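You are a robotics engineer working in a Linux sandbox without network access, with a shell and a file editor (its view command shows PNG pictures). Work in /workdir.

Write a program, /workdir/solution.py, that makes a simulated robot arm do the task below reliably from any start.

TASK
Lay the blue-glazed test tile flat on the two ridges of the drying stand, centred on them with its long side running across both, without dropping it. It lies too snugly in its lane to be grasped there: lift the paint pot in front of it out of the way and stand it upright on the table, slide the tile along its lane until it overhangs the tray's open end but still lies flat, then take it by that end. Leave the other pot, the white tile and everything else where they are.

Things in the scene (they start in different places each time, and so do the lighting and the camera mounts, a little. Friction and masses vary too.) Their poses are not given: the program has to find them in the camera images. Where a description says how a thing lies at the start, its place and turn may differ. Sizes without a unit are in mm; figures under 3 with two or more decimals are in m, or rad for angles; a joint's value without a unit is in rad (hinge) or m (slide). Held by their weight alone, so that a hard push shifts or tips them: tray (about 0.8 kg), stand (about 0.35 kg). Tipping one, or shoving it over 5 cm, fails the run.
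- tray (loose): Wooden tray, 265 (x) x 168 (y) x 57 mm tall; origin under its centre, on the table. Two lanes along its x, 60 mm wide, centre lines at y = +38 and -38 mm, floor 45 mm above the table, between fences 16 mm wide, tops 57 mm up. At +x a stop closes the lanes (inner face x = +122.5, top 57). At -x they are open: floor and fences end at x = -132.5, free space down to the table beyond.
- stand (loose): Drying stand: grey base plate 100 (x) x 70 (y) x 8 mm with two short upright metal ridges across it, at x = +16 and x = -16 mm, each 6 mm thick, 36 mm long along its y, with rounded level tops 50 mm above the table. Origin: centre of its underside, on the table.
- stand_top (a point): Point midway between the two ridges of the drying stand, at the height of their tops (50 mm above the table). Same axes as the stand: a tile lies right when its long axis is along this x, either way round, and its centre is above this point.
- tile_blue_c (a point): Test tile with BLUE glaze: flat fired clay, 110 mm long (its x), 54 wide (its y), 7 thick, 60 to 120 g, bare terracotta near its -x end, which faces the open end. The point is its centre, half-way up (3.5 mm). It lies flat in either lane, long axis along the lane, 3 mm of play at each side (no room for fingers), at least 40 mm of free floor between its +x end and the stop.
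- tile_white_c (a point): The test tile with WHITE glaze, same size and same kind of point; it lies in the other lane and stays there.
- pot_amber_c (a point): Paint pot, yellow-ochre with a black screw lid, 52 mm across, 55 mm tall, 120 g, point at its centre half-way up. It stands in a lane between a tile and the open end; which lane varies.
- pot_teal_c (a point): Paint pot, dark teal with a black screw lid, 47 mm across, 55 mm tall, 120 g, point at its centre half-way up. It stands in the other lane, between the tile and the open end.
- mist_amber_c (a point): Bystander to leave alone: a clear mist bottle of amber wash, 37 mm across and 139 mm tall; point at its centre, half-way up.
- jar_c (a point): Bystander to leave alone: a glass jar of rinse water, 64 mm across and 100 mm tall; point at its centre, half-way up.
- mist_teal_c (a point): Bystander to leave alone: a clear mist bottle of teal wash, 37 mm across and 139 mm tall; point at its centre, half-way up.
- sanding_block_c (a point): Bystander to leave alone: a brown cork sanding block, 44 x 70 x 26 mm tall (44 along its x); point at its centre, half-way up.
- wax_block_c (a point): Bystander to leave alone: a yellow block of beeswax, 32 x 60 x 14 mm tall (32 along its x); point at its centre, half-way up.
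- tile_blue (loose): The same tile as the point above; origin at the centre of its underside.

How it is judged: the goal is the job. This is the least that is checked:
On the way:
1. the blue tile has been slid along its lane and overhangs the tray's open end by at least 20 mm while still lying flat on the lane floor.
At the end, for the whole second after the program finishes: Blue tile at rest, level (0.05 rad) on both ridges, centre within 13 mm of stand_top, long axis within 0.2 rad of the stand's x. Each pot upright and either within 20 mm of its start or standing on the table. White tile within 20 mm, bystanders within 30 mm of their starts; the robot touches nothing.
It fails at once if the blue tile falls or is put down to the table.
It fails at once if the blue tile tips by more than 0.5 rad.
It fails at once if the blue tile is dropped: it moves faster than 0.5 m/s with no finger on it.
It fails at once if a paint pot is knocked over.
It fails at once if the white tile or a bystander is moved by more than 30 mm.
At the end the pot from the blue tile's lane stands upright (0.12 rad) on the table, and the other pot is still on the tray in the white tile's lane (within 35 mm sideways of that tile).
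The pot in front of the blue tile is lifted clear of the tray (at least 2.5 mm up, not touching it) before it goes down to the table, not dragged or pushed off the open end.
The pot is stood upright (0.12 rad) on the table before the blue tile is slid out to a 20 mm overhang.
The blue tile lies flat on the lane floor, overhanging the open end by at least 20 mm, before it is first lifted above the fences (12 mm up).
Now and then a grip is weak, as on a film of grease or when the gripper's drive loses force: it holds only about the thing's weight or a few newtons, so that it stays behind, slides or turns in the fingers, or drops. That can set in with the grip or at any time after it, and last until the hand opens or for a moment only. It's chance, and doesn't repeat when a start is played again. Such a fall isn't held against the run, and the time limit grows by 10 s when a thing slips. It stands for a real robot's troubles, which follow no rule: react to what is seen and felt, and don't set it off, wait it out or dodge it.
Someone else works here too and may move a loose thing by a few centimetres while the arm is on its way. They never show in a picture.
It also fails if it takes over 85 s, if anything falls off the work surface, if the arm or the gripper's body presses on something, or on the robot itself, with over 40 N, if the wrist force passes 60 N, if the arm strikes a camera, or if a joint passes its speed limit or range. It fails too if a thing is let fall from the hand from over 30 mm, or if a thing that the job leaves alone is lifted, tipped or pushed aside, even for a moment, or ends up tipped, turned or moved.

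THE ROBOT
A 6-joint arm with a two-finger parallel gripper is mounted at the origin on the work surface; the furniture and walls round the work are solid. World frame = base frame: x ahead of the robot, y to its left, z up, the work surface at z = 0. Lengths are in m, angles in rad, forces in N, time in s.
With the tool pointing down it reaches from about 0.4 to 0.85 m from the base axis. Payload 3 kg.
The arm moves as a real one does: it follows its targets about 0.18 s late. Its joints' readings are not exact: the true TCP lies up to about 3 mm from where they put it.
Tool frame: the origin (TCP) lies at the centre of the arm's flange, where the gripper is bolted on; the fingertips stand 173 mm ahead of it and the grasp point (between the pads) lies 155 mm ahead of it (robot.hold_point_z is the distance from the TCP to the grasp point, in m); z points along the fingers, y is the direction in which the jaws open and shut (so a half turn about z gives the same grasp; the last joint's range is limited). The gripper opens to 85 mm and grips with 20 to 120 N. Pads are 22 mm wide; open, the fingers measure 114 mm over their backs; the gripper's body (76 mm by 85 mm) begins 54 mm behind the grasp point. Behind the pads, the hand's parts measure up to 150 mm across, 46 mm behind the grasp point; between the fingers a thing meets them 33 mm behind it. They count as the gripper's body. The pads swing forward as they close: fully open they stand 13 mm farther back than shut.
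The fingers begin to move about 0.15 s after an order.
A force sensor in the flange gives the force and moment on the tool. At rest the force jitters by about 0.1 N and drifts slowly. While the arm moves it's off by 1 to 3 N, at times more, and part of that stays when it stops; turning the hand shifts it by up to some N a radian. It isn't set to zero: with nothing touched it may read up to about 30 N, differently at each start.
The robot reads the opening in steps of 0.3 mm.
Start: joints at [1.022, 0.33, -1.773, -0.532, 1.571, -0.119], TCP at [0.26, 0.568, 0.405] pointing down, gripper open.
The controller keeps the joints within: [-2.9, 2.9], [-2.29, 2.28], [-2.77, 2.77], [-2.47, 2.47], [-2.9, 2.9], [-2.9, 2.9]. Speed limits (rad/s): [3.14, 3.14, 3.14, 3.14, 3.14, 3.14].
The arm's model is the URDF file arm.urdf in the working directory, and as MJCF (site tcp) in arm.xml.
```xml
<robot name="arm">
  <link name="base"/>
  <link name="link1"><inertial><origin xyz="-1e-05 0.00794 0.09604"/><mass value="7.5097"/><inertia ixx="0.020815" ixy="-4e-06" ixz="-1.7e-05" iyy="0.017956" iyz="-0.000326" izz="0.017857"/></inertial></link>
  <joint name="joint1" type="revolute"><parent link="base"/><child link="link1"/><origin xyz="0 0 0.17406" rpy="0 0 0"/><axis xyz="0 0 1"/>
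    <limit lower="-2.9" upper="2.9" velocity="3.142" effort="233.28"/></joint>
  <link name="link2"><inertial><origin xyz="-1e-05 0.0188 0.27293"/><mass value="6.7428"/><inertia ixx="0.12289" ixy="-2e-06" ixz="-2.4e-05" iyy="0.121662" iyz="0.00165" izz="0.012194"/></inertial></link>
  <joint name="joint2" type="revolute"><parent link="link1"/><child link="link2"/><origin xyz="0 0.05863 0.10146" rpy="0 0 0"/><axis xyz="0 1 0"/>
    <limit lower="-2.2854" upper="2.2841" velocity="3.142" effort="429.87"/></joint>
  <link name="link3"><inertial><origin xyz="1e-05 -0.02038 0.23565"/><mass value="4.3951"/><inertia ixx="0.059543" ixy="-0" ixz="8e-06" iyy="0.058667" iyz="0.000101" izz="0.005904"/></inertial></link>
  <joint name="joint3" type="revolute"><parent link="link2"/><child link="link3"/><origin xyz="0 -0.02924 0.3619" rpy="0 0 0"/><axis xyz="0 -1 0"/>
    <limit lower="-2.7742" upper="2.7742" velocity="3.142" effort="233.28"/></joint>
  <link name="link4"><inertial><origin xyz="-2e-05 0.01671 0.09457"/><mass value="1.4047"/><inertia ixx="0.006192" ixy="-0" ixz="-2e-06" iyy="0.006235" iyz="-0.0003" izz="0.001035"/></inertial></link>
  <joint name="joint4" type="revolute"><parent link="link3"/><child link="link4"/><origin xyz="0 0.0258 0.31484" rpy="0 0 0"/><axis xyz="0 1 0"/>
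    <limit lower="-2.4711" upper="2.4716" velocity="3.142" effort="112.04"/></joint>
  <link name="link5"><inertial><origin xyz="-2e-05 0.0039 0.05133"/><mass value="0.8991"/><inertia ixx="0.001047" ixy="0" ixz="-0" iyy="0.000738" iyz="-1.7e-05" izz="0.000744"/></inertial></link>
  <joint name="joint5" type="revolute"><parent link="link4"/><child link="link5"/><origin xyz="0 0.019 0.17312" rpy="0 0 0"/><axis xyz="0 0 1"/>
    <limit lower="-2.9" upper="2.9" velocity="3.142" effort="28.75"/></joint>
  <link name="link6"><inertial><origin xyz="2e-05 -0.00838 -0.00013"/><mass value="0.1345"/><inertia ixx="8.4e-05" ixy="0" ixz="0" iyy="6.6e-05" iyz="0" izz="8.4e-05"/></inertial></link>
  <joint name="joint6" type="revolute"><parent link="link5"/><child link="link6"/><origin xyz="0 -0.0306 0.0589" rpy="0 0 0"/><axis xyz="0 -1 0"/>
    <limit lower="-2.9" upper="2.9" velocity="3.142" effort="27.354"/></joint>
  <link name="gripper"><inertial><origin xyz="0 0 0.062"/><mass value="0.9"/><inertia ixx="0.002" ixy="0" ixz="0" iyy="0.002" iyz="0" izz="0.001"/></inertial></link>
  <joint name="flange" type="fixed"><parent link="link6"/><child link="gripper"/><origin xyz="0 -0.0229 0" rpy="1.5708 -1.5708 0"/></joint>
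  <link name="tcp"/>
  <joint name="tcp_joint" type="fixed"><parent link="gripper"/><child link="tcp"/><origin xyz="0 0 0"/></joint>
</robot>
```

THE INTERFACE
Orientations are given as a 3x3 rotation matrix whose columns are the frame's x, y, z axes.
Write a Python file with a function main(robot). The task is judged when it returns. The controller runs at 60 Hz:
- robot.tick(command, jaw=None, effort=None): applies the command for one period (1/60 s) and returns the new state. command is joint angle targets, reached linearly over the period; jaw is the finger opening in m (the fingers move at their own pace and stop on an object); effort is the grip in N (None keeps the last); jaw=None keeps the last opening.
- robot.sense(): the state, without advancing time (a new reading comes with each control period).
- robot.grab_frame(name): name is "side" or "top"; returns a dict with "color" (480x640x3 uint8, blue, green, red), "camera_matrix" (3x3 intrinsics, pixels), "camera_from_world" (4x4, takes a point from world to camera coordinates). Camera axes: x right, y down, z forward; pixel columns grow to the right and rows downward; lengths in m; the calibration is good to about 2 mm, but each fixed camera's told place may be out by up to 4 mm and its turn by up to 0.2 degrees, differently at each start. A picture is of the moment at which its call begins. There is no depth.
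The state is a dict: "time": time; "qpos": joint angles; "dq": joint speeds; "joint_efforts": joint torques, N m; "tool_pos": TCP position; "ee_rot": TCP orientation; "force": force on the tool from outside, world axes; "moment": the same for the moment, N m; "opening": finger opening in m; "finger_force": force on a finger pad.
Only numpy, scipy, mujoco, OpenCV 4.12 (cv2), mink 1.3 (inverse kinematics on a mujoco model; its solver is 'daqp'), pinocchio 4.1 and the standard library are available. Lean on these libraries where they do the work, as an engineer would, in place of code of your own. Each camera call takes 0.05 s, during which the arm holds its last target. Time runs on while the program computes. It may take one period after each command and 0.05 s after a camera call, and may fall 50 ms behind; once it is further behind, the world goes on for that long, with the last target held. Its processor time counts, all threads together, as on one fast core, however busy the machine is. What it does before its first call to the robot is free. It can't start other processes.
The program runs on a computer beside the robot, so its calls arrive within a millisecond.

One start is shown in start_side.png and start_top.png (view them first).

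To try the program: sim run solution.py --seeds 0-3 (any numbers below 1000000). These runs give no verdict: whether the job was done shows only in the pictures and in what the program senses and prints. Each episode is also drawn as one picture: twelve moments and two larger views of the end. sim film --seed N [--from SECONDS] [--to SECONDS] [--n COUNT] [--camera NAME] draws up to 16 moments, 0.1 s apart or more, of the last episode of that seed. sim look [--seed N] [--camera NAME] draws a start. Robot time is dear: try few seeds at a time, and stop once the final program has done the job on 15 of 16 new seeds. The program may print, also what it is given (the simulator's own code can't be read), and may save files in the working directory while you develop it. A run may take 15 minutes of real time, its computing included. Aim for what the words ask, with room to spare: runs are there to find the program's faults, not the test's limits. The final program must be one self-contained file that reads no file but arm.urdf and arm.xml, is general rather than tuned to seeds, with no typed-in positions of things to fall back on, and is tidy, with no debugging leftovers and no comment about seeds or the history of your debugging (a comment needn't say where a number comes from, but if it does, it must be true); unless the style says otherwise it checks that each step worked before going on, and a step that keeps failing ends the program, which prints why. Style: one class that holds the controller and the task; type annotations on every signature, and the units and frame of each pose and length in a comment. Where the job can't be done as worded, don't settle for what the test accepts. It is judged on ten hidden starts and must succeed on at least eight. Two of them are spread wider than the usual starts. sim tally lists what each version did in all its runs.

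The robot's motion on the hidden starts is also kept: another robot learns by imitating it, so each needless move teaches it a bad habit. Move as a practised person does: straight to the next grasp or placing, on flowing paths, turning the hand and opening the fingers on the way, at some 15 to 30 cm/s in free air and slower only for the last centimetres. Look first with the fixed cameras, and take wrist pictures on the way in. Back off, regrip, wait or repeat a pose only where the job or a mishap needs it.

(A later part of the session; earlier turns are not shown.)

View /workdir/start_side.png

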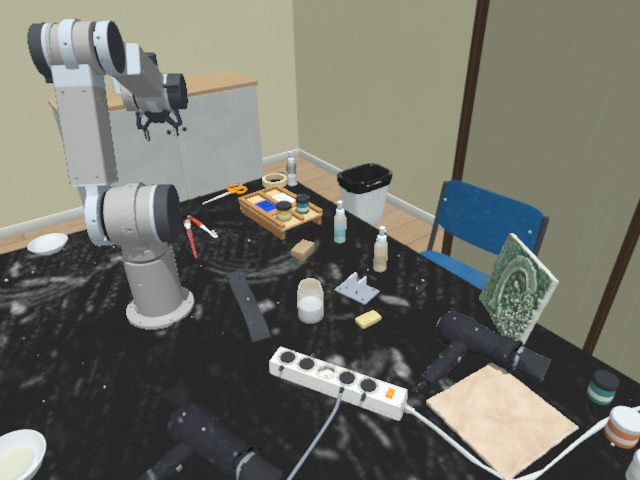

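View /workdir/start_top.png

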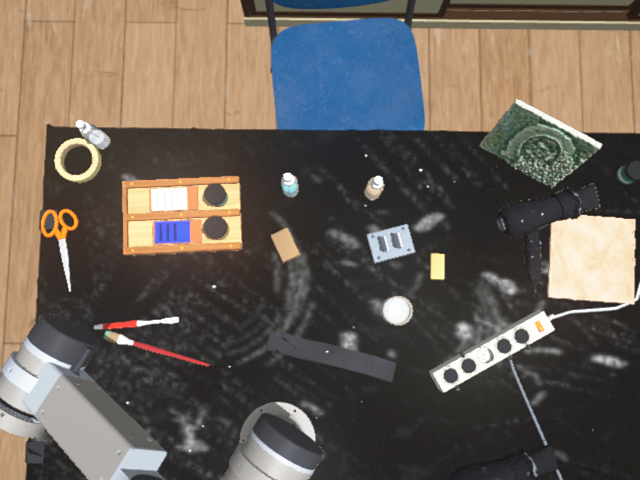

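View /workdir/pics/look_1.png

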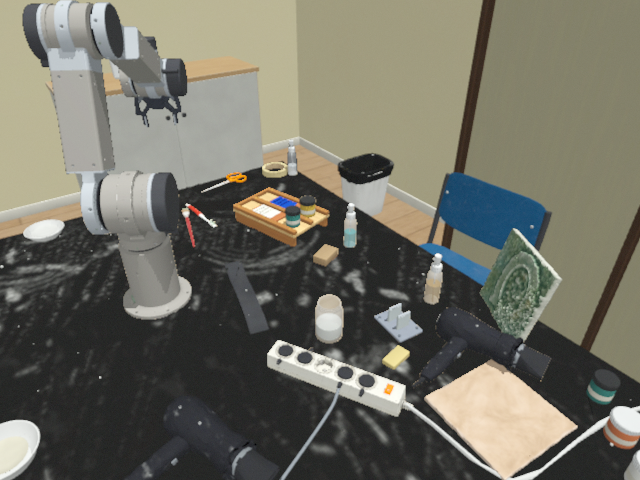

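```bash
cd /workdir; mkdir -p dev data; cat > dev/cap.py <<'E'
import numpy as np, pickle, os, glob
def main(robot):
    s=robot.sense()
    d={n:[robot.grab_frame(n) for _ in range(2)] for n in ("top","side")}
    d['s']=s
    k=len(glob.glob('/workdir/data/cap_*.pkl'))
    import time
    fn='/workdir/data/cap_%d.pkl'%time.time_ns()
    pickle.dump(d,open(fn,'wb'))
    print(fn, robot.hold_point_z)
    if k==0:
        print(s); print(d['top'][0]['camera_matrix'],d['top'][0]['camera_from_world'],d['side'][0]['camera_matrix'],d['side'][0]['camera_from_world'], [a for a in dir(robot) if a[0]!='_'])
E
time sim run dev/cap.py --seeds 0-11; ls data pics
```

```text
seed 0: ran (1.5 s)
  peaks (forces smoothed over 0.04 s; joint_speed as a share of its limit): {'wrist_N': 0.03, 'joint_speed': 0.0}
  printed:
    /workdir/data/cap_1799221311151541263.pkl 0.1547
seed 1: ran (1.5 s)
  peaks (forces smoothed over 0.04 s; joint_speed as a share of its limit): {'wrist_N': 0.03, 'joint_speed': 0.0}
  printed:
    /workdir/data/cap_1799221310804005084.pkl 0.1547
    {'time': 0.0, 'qpos': array([ 1.02198545,  0.33039087, -1.77327904, -0.53168075,  1.5708045 ,
           -0.11899313]), 'dq': array([-2.21482951e-04,  6.23316458e-05, -1.13250246e-03,  8.32322459e-05,
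            1.22495404e-03,  1.12388125e-03]), 'joint_efforts': array([ 1.30524249e-02, -4.92454141e+01,  2.80969540e+01, -5.65228696e+00,
            1.14031701e-02,  1.40859659e-02]), 'tool_pos': array([0.26042833, 0.56812146, 0.40412808]), 'ee_rot': array([[ 4.16704767e-01,  9.09041661e-01, -6.29240328e-04],
           [ 9.09041108e-01, -4.16705215e-01, -1.01340003e-03],
           [-1.18343057e-03, -1.49716703e-04, -9.99999289e-01]]), 'force': array([ 0.56251126, -4.48995618, -1.9195414 ]), 'moment': array([-0.03377076,  0.02698489, -0.05113905]), 'finger_force': 0.0, 'opening': 0.08532400000000001}
    [[589.59230992   0.         318.75356164]
     [  0.         589.59230992 242.71923663]
     [  0.           0.           1.        ]] [[-0.01933797 -0.99979258  0.00638999 -0.07499437]
     [-0.99677667  0.01878113 -0.07799705  0.41821156]
     [ 0.07786086 -0.0078777  -0.99693311  1.34814687]
     [ 0.          0.          0.          1.        ]] [[467.0197633    0.         312.83320791]
     [  0.         467.0197633  241.86183862]
     [  0.           0.           1.        ]] [[ 0.82023092 -0.57197232 -0.00830103 -0.40608522]
     [-0.31895369 -0.44524956 -0.8366728   0.14109656]
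     [ 0.47485765  0.68891254 -0.54764014  1.21217934]
     [ 0.          0.          0.          1.        ]] ['PlanningError', 'grab_frame', 'hold_point_z', 'sense', 'tick']
seed 2: ran (1.5 s)
  peaks (forces smoothed over 0.04 s; joint_speed as a share of its limit): {'wrist_N': 0.03, 'joint_speed': 0.0}
  printed:
    /workdir/data/cap_1799221311256593867.pkl 0.1547
seed 3: ran (1.5 s)
  peaks (forces smoothed over 0.04 s; joint_speed as a share of its limit): {'wrist_N': 0.03, 'joint_speed': 0.0}
  printed:
    /workdir/data/cap_1799221311208405630.pkl 0.1547
seed 4: ran (1.5 s)
  peaks (forces smoothed over 0.04 s; joint_speed as a share of its limit): {'wrist_N': 0.03, 'joint_speed': 0.0}
  printed:
    /workdir/data/cap_1799221318555069972.pkl 0.1547
seed 5: ran (1.5 s)
  peaks (forces smoothed over 0.04 s; joint_speed as a share of its limit): {'wrist_N': 0.03, 'joint_speed': 0.0}
  printed:
    /workdir/data/cap_1799221318314194166.pkl 0.1547
seed 6: ran (1.5 s)
  peaks (forces smoothed over 0.04 s; joint_speed as a share of its limit): {'wrist_N': 0.03, 'joint_speed': 0.0}
  printed:
    /workdir/data/cap_1799221318178443874.pkl 0.1547
seed 7: ran (1.5 s)
  peaks (forces smoothed over 0.04 s; joint_speed as a share of its limit): {'wrist_N': 0.03, 'joint_speed': 0.0}
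  printed:
    /workdir/data/cap_1799221319172595325.pkl 0.1547
seed 8: ran (1.5 s)
  peaks (forces smoothed over 0.04 s; joint_speed as a share of its limit): {'wrist_N': 0.03, 'joint_speed': 0.0}
  printed:
    /workdir/data/cap_1799221325134384370.pkl 0.1547
seed 9: ran (1.5 s)
  peaks (forces smoothed over 0.04 s; joint_speed as a share of its limit): {'wrist_N': 0.03, 'joint_speed': 0.0}
  printed:
    /workdir/data/cap_1799221325475350110.pkl 0.1547
seed 10: ran (1.5 s)
  peaks (forces smoothed over 0.04 s; joint_speed as a share of its limit): {'wrist_N': 0.03, 'joint_speed': 0.0}
  printed:
    /workdir/data/cap_1799221324552059365.pkl 0.1547
seed 11: ran (1.5 s)
  peaks (forces smoothed over 0.04 s; joint_speed as a share of its limit): {'wrist_N': 0.03, 'joint_speed': 0.0}
  printed:
    /workdir/data/cap_1799221325360459006.pkl 0.1547
12 run
data:
cap_1799221310804005084.pkl
cap_1799221311151541263.pkl
cap_1799221311208405630.pkl
cap_1799221311256593867.pkl
cap_1799221318178443874.pkl
cap_1799221318314194166.pkl
cap_1799221318555069972.pkl
cap_1799221319172595325.pkl
cap_1799221324552059365.pkl
cap_1799221325134384370.pkl
cap_1799221325360459006.pkl
cap_1799221325475350110.pkl

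pics:
look_1.png

real	0m20.821s
user	0m0.034s
sys	0m0.000s
```

```bash
cd /workdir/data; i=0; for n in 1151541263 0804005084 1256593867 1208405630 8555069972 8314194166 8178443874 9172595325 5134384370 5475350110 4552059365 5360459006; do mv cap_*$n.pkl s$i.pkl; i=$((i+1)); done; cd ..; cat > dev/mont.py <<'E'
import pickle,cv2,numpy as np
D=[pickle.load(open(f'data/s{i}.pkl','rb')) for i in range(12)]
ims=[d['top'][0]['color'][90:400,20:560] for d in D]
cv2.imwrite('pics/m_top.png',np.vstack([np.hstack(ims[i*3:i*3+3]) for i in range(4)]))
for d in D:
    for n in('top','side'):
        T=d[n][0]['camera_from_world'];print(n,np.round(-T[:3,:3].T@T[:3,3],3),round(d[n][0]['camera_matrix'][0,0]),end=' ')
    print(np.std(d['top'][0]['color'].astype(float)-d['top'][1]['color']))
E
python dev/mont.py
```

View /workdir/pics/m_top.png

```text
top [ 0.308 -0.061  1.38 ] 590 side [-0.215 -1.01   0.756] 467 2.3284860066560396
top [ 0.31  -0.072  1.377] 590 side [-0.198 -1.005  0.779] 467 2.4270460159595757
top [ 0.295 -0.079  1.404] 590 side [-0.193 -1.011  0.773] 467 2.466822221622111
top [ 0.31  -0.079  1.399] 590 side [-0.215 -1.014  0.77 ] 467 2.3267841432511247
top [ 0.312 -0.074  1.375] 590 side [-0.208 -1.003  0.779] 467 2.8298165930974024
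top [ 0.286 -0.073  1.404] 590 side [-0.185 -1.015  0.763] 467 2.8066162249684665
top [ 0.295 -0.092  1.403] 590 side [-0.211 -1.017  0.778] 467 2.5399196586230857
top [ 0.312 -0.062  1.373] 590 side [-0.213 -1.03   0.749] 467 2.6737799129951014
top [ 0.285 -0.066  1.394] 590 side [-0.186 -1.001  0.771] 467 2.778593061725533
top [ 0.282 -0.079  1.4  ] 590 side [-0.196 -1.03   0.763] 467 2.6378446508029088
top [ 0.298 -0.076  1.407] 590 side [-0.2   -0.991  0.754] 467 2.2790920910050603
top [ 0.288 -0.075  1.374] 590 side [-0.21  -1.012  0.758] 467 2.388565079756304
```

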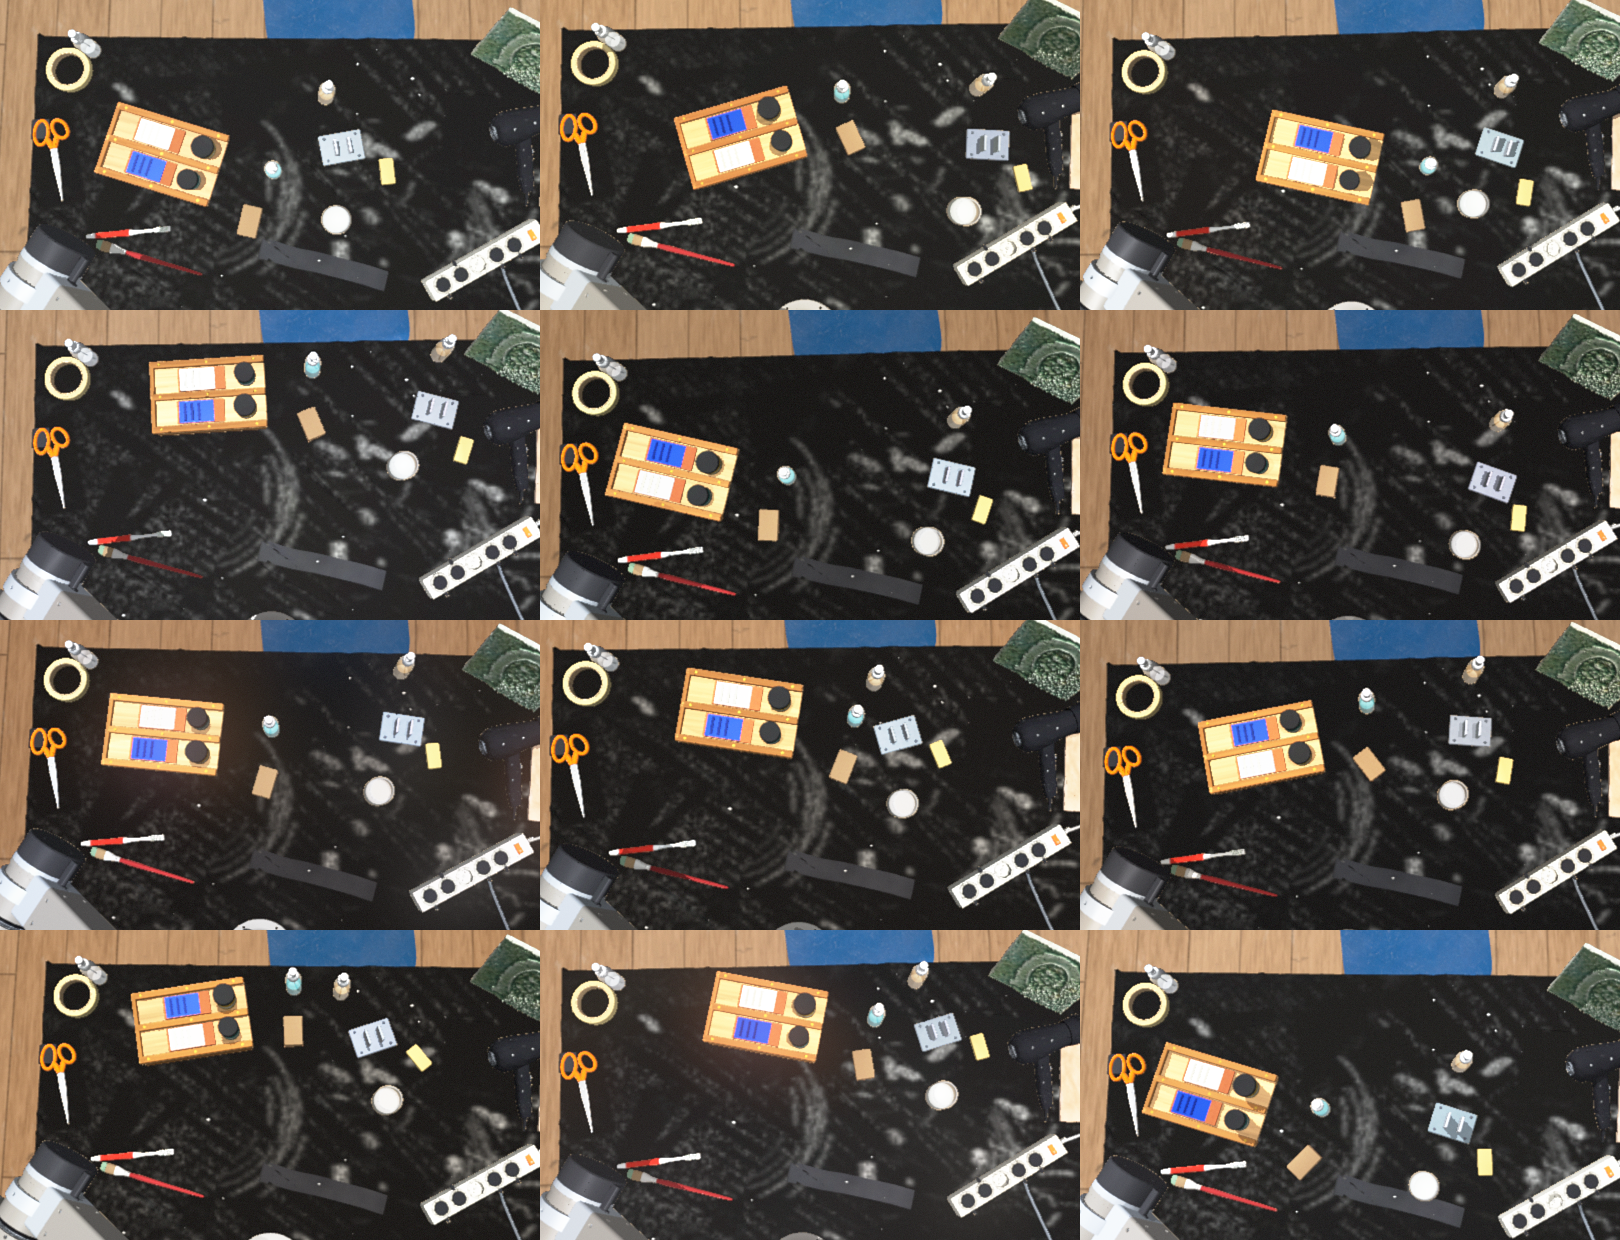

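```bash
cd /workdir; cat > dev/util.py <<'E'
import pickle,cv2,numpy as np
def rect(f,z,x0,x1,y0,y1,res,interp=cv2.INTER_CUBIC):
    # rows: x descending; cols: y descending
    P=f['camera_matrix']@f['camera_from_world'][:3]
    A=np.array([[0,-res,x1],[-res,0,y1],[0,0,z],[0,0,1]])
    return cv2.warpPerspective(f['color'],P@A,(int((y1-y0)/res),int((x1-x0)/res)),flags=interp|cv2.WARP_INVERSE_MAP)
def load(i): return pickle.load(open(f'/workdir/data/s{i}.pkl','rb'))
E
cat > dev/z.py <<'E'
from util import *
ims=[rect(load(i)['top'][0],0.05,0.3,0.8,-0.5,0.5,0.001/1.5) for i in (0,7)]
cv2.imwrite('/workdir/pics/z.png',np.vstack(ims))
ims=[cv2.resize(load(i)['side'][0]['color'][160:360,200:460],None,fx=3,fy=3,interpolation=cv2.INTER_CUBIC) for i in (0,7,3,10)]
cv2.imwrite('/workdir/pics/z2.png',np.vstack([np.hstack(ims[:2]),np.hstack(ims[2:])]))
E
python dev/z.py
```

View /workdir/pics/z.png

View /workdir/pics/z2.png

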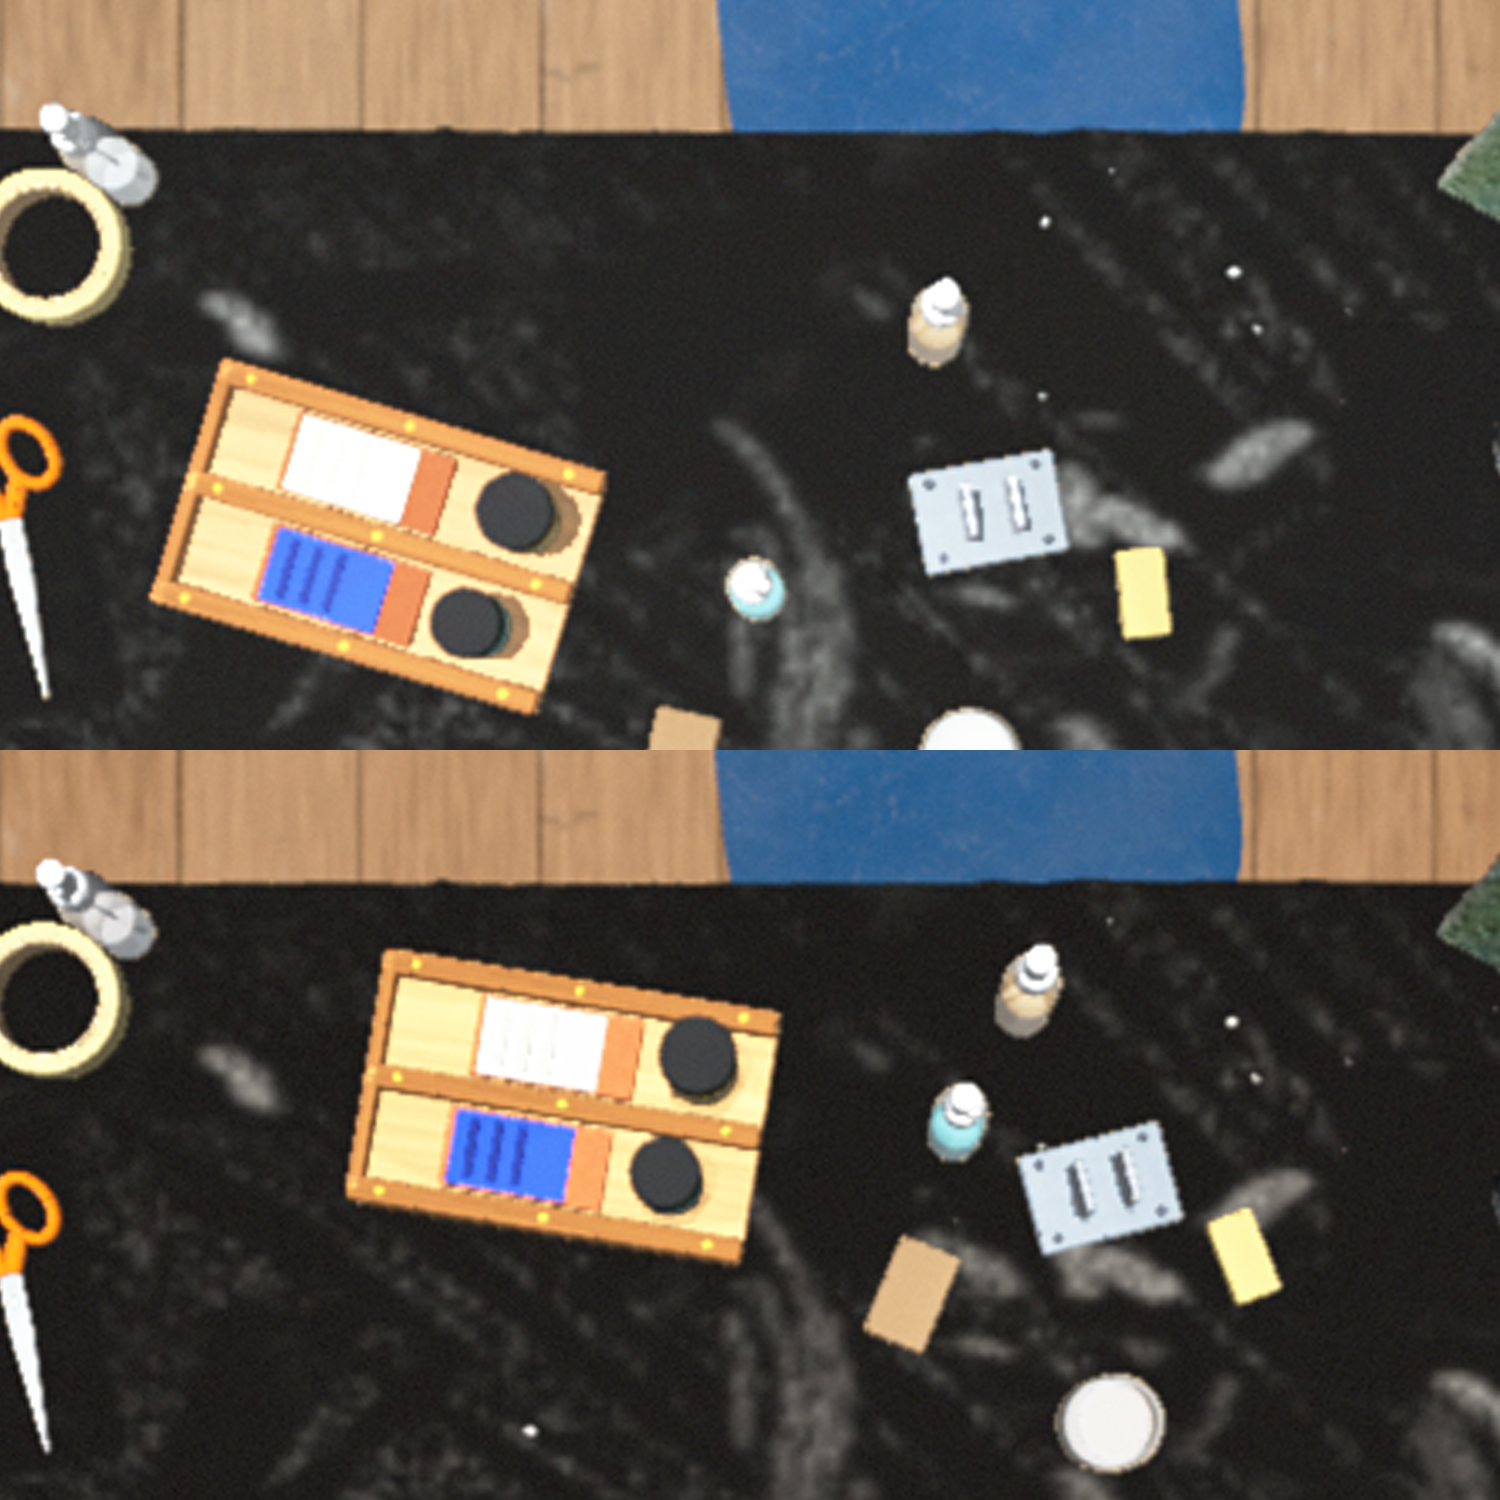

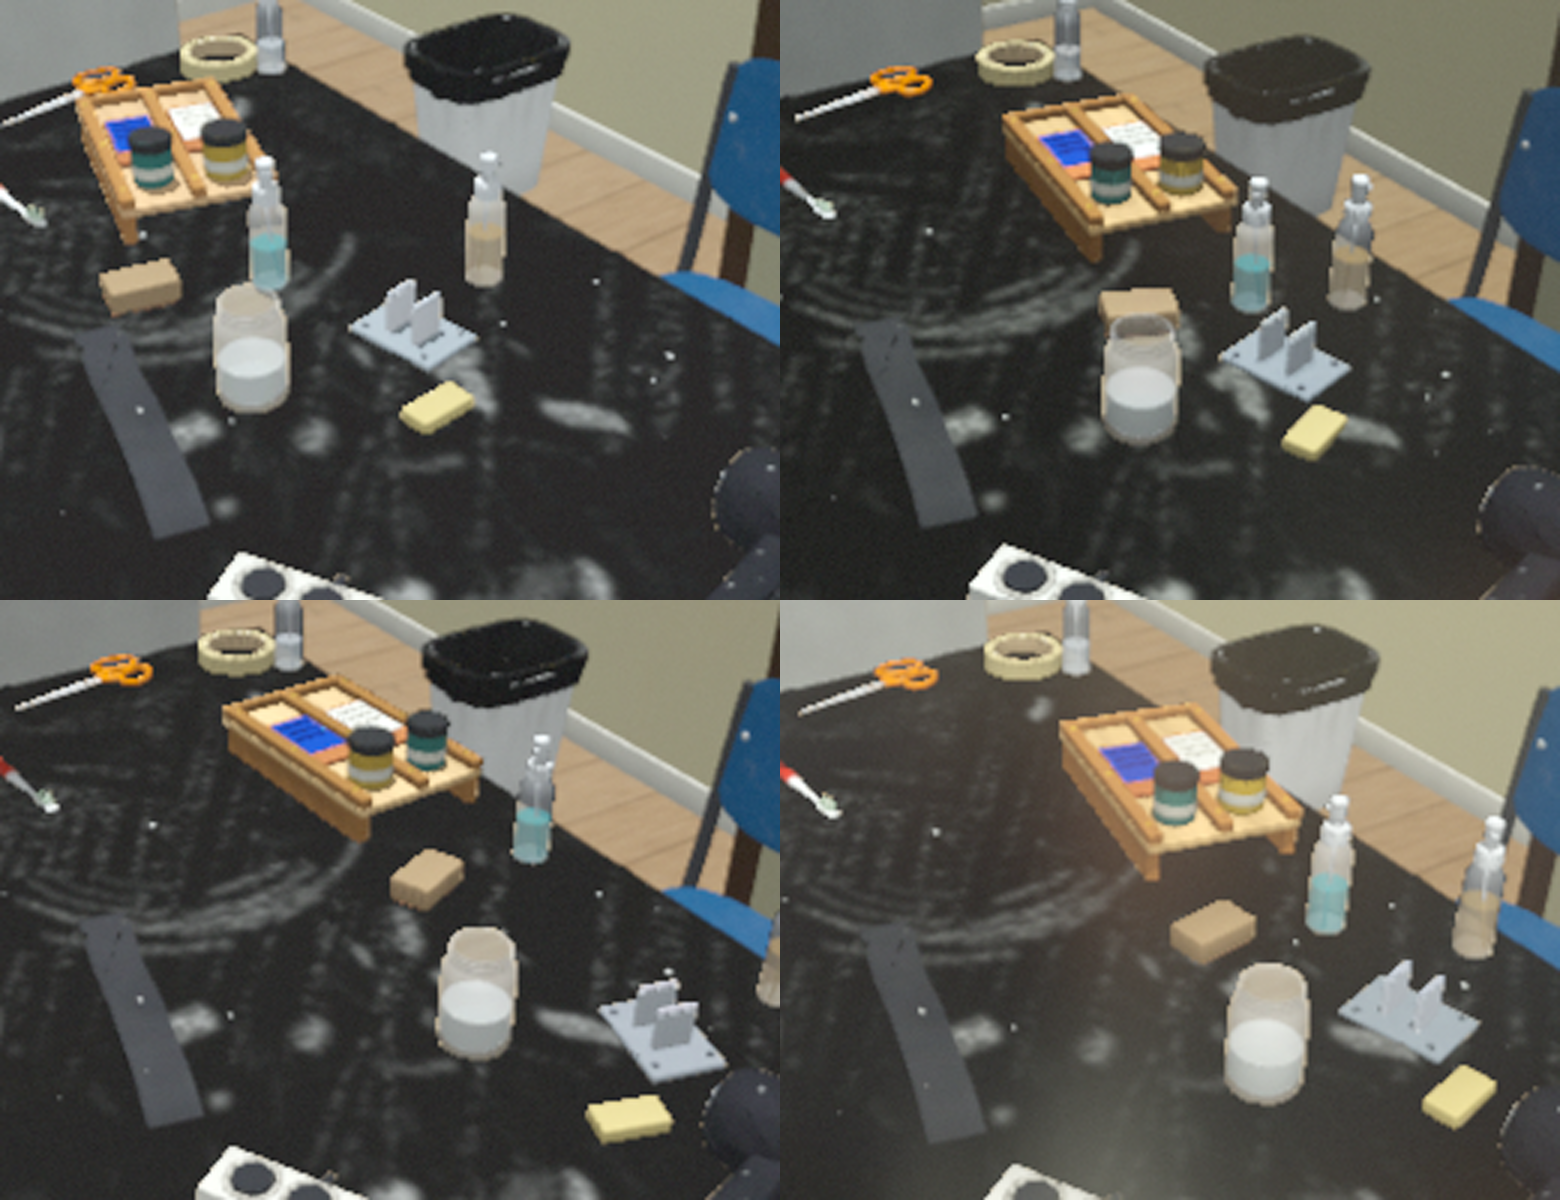

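```bash
cd /workdir; cat > dev/bias.py <<'E'
from util import *
D=[load(i) for i in range(12)]
for cam,regs in (('top',[(0.35,0.8,0.42,0.58),(0.1,0.32,-0.3,0.3),(0.3,0.7,-0.8,-0.5)]),('side',[(0.35,0.6,0.42,0.58),(0.1,0.32,-0.5,-0.1)])):
  for r in regs:
    ims=[cv2.cvtColor(rect(d[cam][0],0.005,*r,0.001),cv2.COLOR_BGR2GRAY).astype(np.float32) for d in D]
    o=[]
    for im in ims:
        W=np.eye(2,3,dtype=np.float32)
        try: cv2.findTransformECC(ims[0],im,W,cv2.MOTION_TRANSLATION,(3,100,1e-5),None,9)
        except: pass
        o.append([-W[1,2],-W[0,2]])
    o=np.array(o);o-=o.mean(0);print(cam,r,'\n',o.T.round(1),o.std(0))
E
python dev/bias.py
cat > dev/z.py <<'E'
from util import *
ims=[]
for i in range(12):
    f=load(i)['top'][0]
    im=rect(f,0.057,0.3,0.8,-0.15,0.48,0.001)
    m=((im[...,2].astype(int)-im[...,0]>45)&(im[...,2]>150)).astype(np.uint8)
    m=cv2.morphologyEx(m,cv2.MORPH_OPEN,np.ones((5,5)))
    cs=cv2.findContours(m,cv2.RETR_EXTERNAL,cv2.CHAIN_APPROX_NONE)[0]
    rs=[cv2.minAreaRect(c) for c in cs]
    r=min(rs,key=lambda r:abs(max(r[1])-265)+abs(min(r[1])-168))
    a=r[2] if r[1][0]>r[1][1] else r[2]-90
    a=(a+90)%180-90
    print(i,np.round([0.8-r[0][1]/1000,0.48-r[0][0]/1000],3),np.round(r[1],1),round(a,1))
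    M=cv2.getRotationMatrix2D(r[0],a,2.5);M[:,2]+=np.array([375,240])-r[0]
    ims.append(cv2.warpAffine(im,M,(750,480),flags=cv2.INTER_CUBIC))
cv2.imwrite('/workdir/pics/z.png',np.vstack([np.hstack([ims[a],ims[b]]) for a,b in((0,1),(2,3),(6,10))]))
E
python dev/z.py
```

View /workdir/pics/z.png

```text
top (0.35, 0.8, 0.42, 0.58) 
 [[ 3.8 -2.9  4.1 -1.6 -3.5 -0.5 -0.2  0.6 -0.5  6.3  0.7 -6.3]
 [ 0.1  4.   2.  -4.  -0.8 -1.7 -1.   1.  -0.7  0.9  1.6 -1.3]] [3.345292 2.002024]
top (0.1, 0.32, -0.3, 0.3) 
 [[-2.  -7.8 -3.5 -5.6 21.1 25.2 -5.  -4.1 -6.4  0.5 -4.7 -7.9]
 [-2.5  0.8 -1.  -7.9 27.3  6.4 -6.2 -4.1 -4.3 -2.2 -1.9 -4.3]] [10.613783  8.922071]
top (0.3, 0.7, -0.8, -0.5) 
 [[ 1.8 -2.8  3.5  1.2 -6.8 -1.7  2.9  3.3 -1.   5.1 -0.2 -5.3]
 [-1.1  4.8  0.7 -4.7  1.6  0.8 -2.3 -0.7 -1.9  0.9  2.7 -0.9]] [3.5231729 2.3663535]
side (0.35, 0.6, 0.42, 0.58) 
 [[  -5.8   -0.5   -3.4   -3.7   -5.4    8.7    6.1   -6.3   -3.1   -7.9
    -2.6   23.9]
 [   8.     2.1 -123.7   -1.3   11.1   20.9   15.    10.9   -1.3   14.9
    18.6   24.7]] [ 8.623836 38.1292  ]
side (0.1, 0.32, -0.5, -0.1) 
 [[-1.8  0.7  1.   1.5 -2.3 -1.3  3.9 -0.9  0.3 -3.6 -0.6  3.1]
 [-0.6 -4.7  4.2 -2.8 -4.6  0.5  2.2  2.9 -6.7  2.2  4.3  3.3]] [2.0995018 3.674578 ]
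0 [0.442 0.246] [269.1 169.3] 16.8
1 [0.454 0.138] [169.3 267.4] -15.4
2 [0.423 0.06 ] [268.  169.8] 14.0
3 [0.589 0.134] [169.7 267.4] -2.7
4 [0.443 0.289] [267.9 168.5] 14.7
5 [0.485 0.276] [268.2 168.8] 7.6
6 [0.508 0.232] [269.2 170.1] 4.2
7 [0.562 0.124] [267.4 169.2] 9.4
8 [0.507 0.184] [169.9 267.8] -9.9
9 [0.581 0.192] [169.5 268. ] -9.5
10 [0.589 0.069] [268.3 171.3] 12.2
11 [0.42  0.306] [268.9 168.9] 16.2
```

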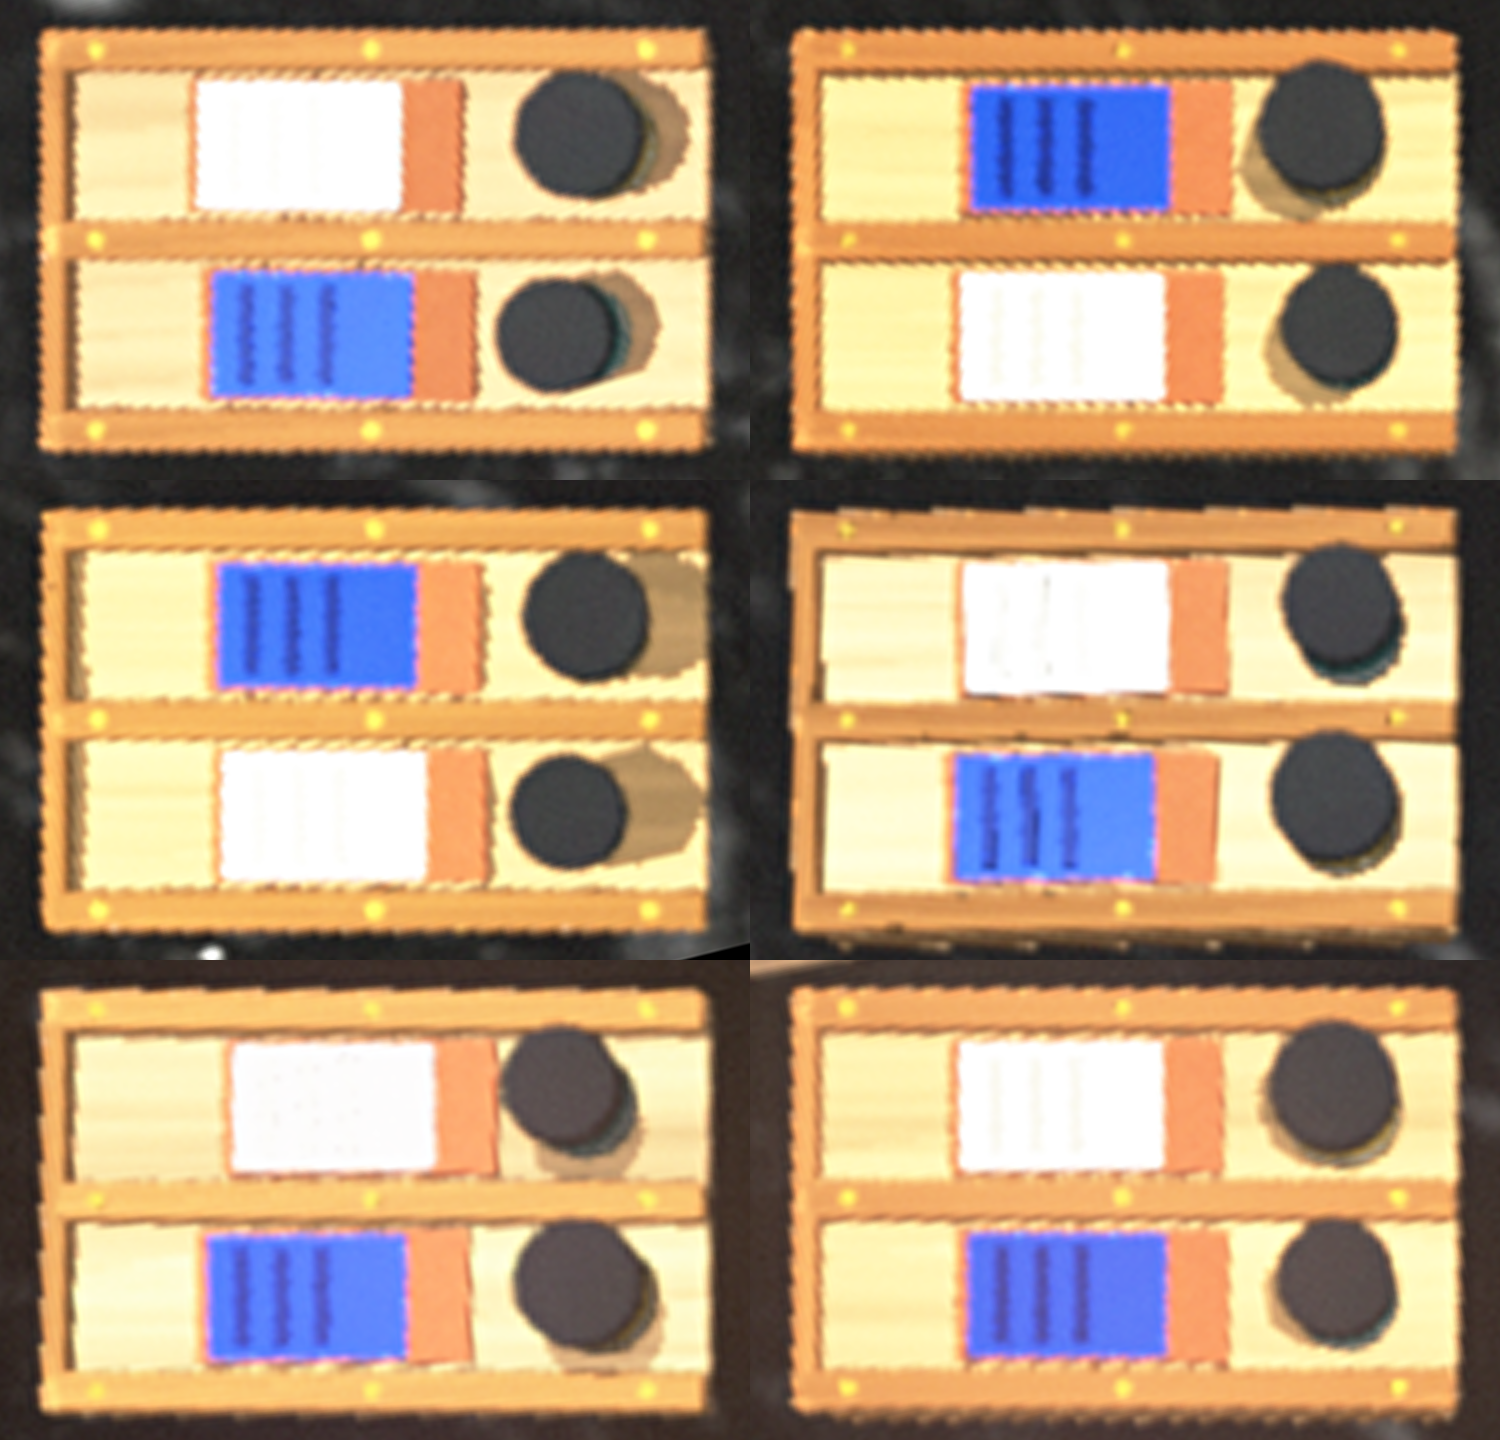

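```bash
cd /workdir; cat > dev/p0.py <<'E'
import numpy as np, cv2, mujoco, mink, time
from scipy.spatial.transform import Rotation
from util import *
def pose(x,y,z,yaw=0.):
    T=np.eye(4);T[:3,:3]=Rotation.from_rotvec([0,0,yaw]).as_matrix();T[:3,3]=x,y,z;return T
def yaw(T): return np.arctan2(T[1,0],T[0,0])
def side(a,b,zt,zb,w,gap=0.006):
    a,b=np.array(a),np.array(b);L=np.linalg.norm(b-a);n=max(2,round(L/gap))
    p=a+np.outer((np.arange(n)+.5)/n,b-a);o=np.array([b[1]-a[1],a[0]-b[0],0])/L
    return np.c_[p,np.full(n,zt),np.full(n,zb),np.tile(o,(n,1)),np.tile(w,(n,1))]
def box(x0,x1,hw,zt,zb,w,gap): 
    c=[(x0,-hw),(x1,-hw),(x1,hw),(x0,hw)]
    return [side(c[i],c[(i+1)%4],zt,zb,w,gap) for i in range(4)]
WOOD=np.array([-.4,0,1])/100;BLUE=np.array([1,0,-1])/150;CLAY=np.array([0,-1,1])/60;GREY=np.array([1,1,1])/300
tray=np.vstack(box(-.1325,.1325,.084,.057,0.0,WOOD,.012)[:3]+[side((-.1325,.066),(-.1325,-.066),.045,.039,WOOD,.006)])
tile=np.vstack(box(-.029,.053,.025,.007,.007,BLUE,.006)+[side((-.055,.025),(-.055,-.025),.007,0,CLAY)])
stand=np.vstack(box(-.05,.05,.035,.008,0,GREY,.006))
def lid(r):
    a=np.linspace(0,2*np.pi,32,endpoint=False);c,s=np.cos(a),np.sin(a)
    return np.c_[r*c,r*s,0*a+.055,0*a+.043,c,s,0*a,np.tile(-GREY,(32,1))]
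def view(f):
    T=f['camera_from_world']
    return dict(im=cv2.GaussianBlur(f['color'].astype(np.float32),(0,0),.7),P=f['camera_matrix']@T[:3],eye=-T[:3,:3].T@T[:3,3])
def proj(v,p):
    h=p@v['P'][:,:3].T+v['P'][:,3];return h[...,:2]/h[...,2:]
def score(v,E,T,shifts,d):
    R,t=T[:3,:3],T[:3,3]
    eye=(v['eye']-t)@R
    facing=((eye-E[:,:3])*E[:,4:7]).sum(1)>0
    p=np.c_[E[:,:2],np.where(facing,E[:,3],E[:,2])]@R.T+t
    uv=proj(v,p);n=proj(v,p+1e-3*E[:,4:7]@R.T)-uv;n*=d/np.linalg.norm(n,axis=1,keepdims=True)
    uv=proj(v,p[None]+shifts[:,None])
    s=lambda q:cv2.remap(v['im'],q.astype(np.float32),None,cv2.INTER_LINEAR)
    c=np.einsum('mnc,nc->mn',s(uv-n)-s(uv+n),E[:,7:])
    return (c/(1+abs(c))).mean(1)
def match(v,E,T,reach,turn):
    rad=np.linalg.norm(E[:,:2],axis=1).max()
    for step,d in((.004,1.5),(.0013,1),(.0004,1)):
        g=np.arange(-int(reach/step),int(reach/step)+1)*step
        sh=np.stack(np.meshgrid(g,g,[0]),-1).reshape(-1,3)
        k=int(turn/(step/rad));best=(-9,)
        for a in np.arange(-k,k+1)*step/rad:
            U=T@pose(0,0,0,a);s=score(v,E,U,sh,d);i=s.argmax()
            if s[i]>best[0]: U[:3,3]+=sh[i];best=(s[i],U)
        T=best[1];reach=step;turn=min(turn,step/rad)
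    return T,best[0]
def scan(f,z,L,W,w):
    res=.004;im=rect(f,z,.1,.86,-.7,.7,res,cv2.INTER_LINEAR).astype(np.float32)@np.float32(w)
    out=[];h=int(L*.75/res)
    for a in np.arange(0,np.pi,np.pi/16):
        r,c=np.mgrid[-h:h+1,-h:h+1]*-res
        u,v=r*np.cos(a)+c*np.sin(a),-r*np.sin(a)+c*np.cos(a)
        d=np.maximum(abs(u)-L/2,abs(v)-W/2)
        ins,ring=d<0,(d>0)&(d<.015)
        k=np.float32(ins/ins.sum()-ring/ring.sum())
        s=cv2.filter2D(im,-1,k);_,m,_,loc=cv2.minMaxLoc(s)
        out.append((m,.86-loc[1]*res,.7-loc[0]*res,a))
    return max(out)
if __name__=='__main__':
  np.set_printoptions(precision=2,suppress=True,linewidth=200)
  for i in range(12):
    d=load(i);vt,vs=view(d['top'][0]),view(d['side'][0]);t0=time.process_time()
    m,x,y,a=scan(d['top'][0],.052,.082,.05,BLUE)
    Tt,st=max((match(vt,tile,pose(x,y,.045,a+k)@pose(-.012,0,0),.008,.15) for k in(0,np.pi)),key=lambda r:r[1])
    Tr,sr=max((match(vt,tray,Tt@pose(-.015,k,-.045),.02,.08) for k in(.038,-.038)),key=lambda r:r[1])
    rel=np.linalg.inv(Tr)@Tt
    (Tp,sp),r=max(((match(vt,lid(r),Tr@pose(-.09,rel[1,3],.045),.024,0),r) for r in(.026,.0235)),key=lambda r:r[0][1])
    m2,x,y,a=scan(d['top'][0],.008,.1,.07,[1.3,0,-.3])
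    Ts,ss=match(vt,stand,pose(x,y,0,a),.008,.15)
    print(i,'t%.2f'%(time.process_time()-t0),'tile',rel[:2,3]*1e3,'%.3f'%yaw(rel),'pot',(np.linalg.inv(Tr)@Tp)[:2,3]*1e3,r,'stand',Ts[:2,3],'%.2f'%yaw(Ts),np.array([st,sr,sp,ss,m,m2]))
    o=[]
    for E,T,tu in((tray,Tr,0),(tile,Tt,0),(lid(r),Tp,0),(stand,Ts,0)):
        U,s=match(vs,E,T,.02,tu);o.append(np.r_[proj(vs,U[:3,3])-proj(vs,T[:3,3]),s])
    print('     ',*o)
E
cd dev; python p0.py
cat > z.py <<'E'
from util import *
ims=[cv2.resize(load(i)['side'][0]['color'][185:275,225:355],None,fx=6,fy=6,interpolation=cv2.INTER_CUBIC) for i in (1,7,3,9)]
cv2.imwrite('/workdir/pics/z2.png',np.vstack([np.hstack(ims[:2]),np.hstack(ims[2:])]))
E
python z.py
```

View /workdir/pics/z2.png

```text
0 t0.13 tile [14.16 38.22] -0.018 pot [-82.44  38.09] 0.0235 stand [ 0.46 -0.16] 1.75 [  0.53   0.54   0.46   0.53   1.64 168.66]
      [-0.95  1.15  0.34] [-1.77  0.27  0.31] [-1.6   1.08  0.26] [-1.65  0.26  0.33]
1 t0.13 tile [ 11.26 -36.12] -0.003 pot [-81.47 -35.25] 0.026 stand [ 0.43 -0.43] 1.50 [  0.54   0.51   0.41   0.52   1.81 149.12]
      [2.77 1.   0.36] [2.88 0.79 0.37] [1.6  0.79 0.07] [3.69 0.79 0.4 ]
2 t0.14 tile [ 11.39 -38.38] -0.000 pot [-87.09 -37.25] 0.026 stand [ 0.44 -0.36] 1.21 [  0.54   0.53   0.44   0.54   1.74 151.3 ]
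      [-0.98 -0.94  0.37] [-1.82 -1.25  0.35] [-1.54 -0.87  0.2 ] [-1.51 -1.42  0.4 ]
3 t0.14 tile [17.57 38.69] -0.006 pot [-87.64  41.67] 0.026 stand [ 0.55 -0.4 ] 1.30 [  0.53   0.46   0.47   0.53   1.61 161.15]
      [0.41 0.4  0.25] [0.58 0.43 0.43] [0.67 0.39 0.36] [-0.39 -0.6   0.32]
4 t0.13 tile [ 12.   -37.83] 0.006 pot [-85.59 -35.33] 0.026 stand [ 0.42 -0.35] 1.31 [  0.54   0.55   0.43   0.57   1.82 182.02]
      [ 0.21 -0.2   0.3 ] [0.28 0.32 0.31] [0.54 0.29 0.22] [ 1.94 -0.14  0.37]
5 t0.14 tile [ 5.7  38.97] -0.006 pot [-88.43  40.09] 0.0235 stand [ 0.39 -0.35] 1.21 [  0.53   0.52   0.47   0.54   1.8  167.7 ]
      [-1.18 -1.38  0.3 ] [-1.19 -1.4   0.33] [-0.49 -0.65  0.33] [-0.06 -1.22  0.38]
6 t0.14 tile [15.78 39.55] 0.011 pot [-92.29  40.69] 0.026 stand [ 0.54 -0.33] 1.44 [  0.51   0.49   0.43   0.52   1.56 167.19]
      [ 0.48 -0.92  0.32] [ 0.37 -1.24  0.39] [ 0.49 -1.13  0.36] [-0.38 -2.22  0.29]
7 t0.13 tile [18.44 39.83] -0.003 pot [-80.38  42.33] 0.0235 stand [ 0.52 -0.24] 1.83 [  0.54   0.49   0.47   0.54   1.77 170.71]
      [-1.75  0.06  0.27] [-1.59 -0.14  0.36] [-1.13  0.48  0.32] [-1.26 -0.71  0.32]
8 t0.13 tile [  8.91 -35.69] -0.003 pot [-80.77 -34.54] 0.0235 stand [0.56 0.23] 1.75 [  0.54   0.48   0.43   0.12   1.77 149.63]
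      [1.09 0.92 0.29] [1.2 0.7 0.3] [1.41 4.07 0.16] [-2.55  4.66  0.04]
9 t0.12 tile [  5.83 -37.08] -0.008 pot [-86.9  -34.85] 0.026 stand [ 0.55 -0.23] 1.90 [  0.52   0.46   0.38   0.56   1.79 178.24]
      [-3.3   0.32  0.25] [-3.16  0.39  0.31] [-2.99  0.81  0.29] [-2.66  0.1   0.34]
10 t0.13 tile [12.47 39.3 ] -0.000 pot [-88.23  42.03] 0.0235 stand [ 0.55 -0.34] 1.85 [  0.52   0.46   0.45   0.48   1.57 140.24]
      [-1.   -0.26  0.26] [-1.27 -0.82  0.36] [-0.55 -0.29  0.28] [-0.8  -1.23  0.31]
11 t0.13 tile [19.87 38.12] 0.003 pot [-84.66  38.73] 0.0235 stand [ 0.36 -0.24] 1.27 [  0.53   0.54   0.45   0.51   1.84 152.12]
      [ 1.3  -1.08  0.3 ] [ 0.31 -2.3   0.31] [ 0.85 -1.9   0.22] [ 1.54 -2.87  0.35]
```

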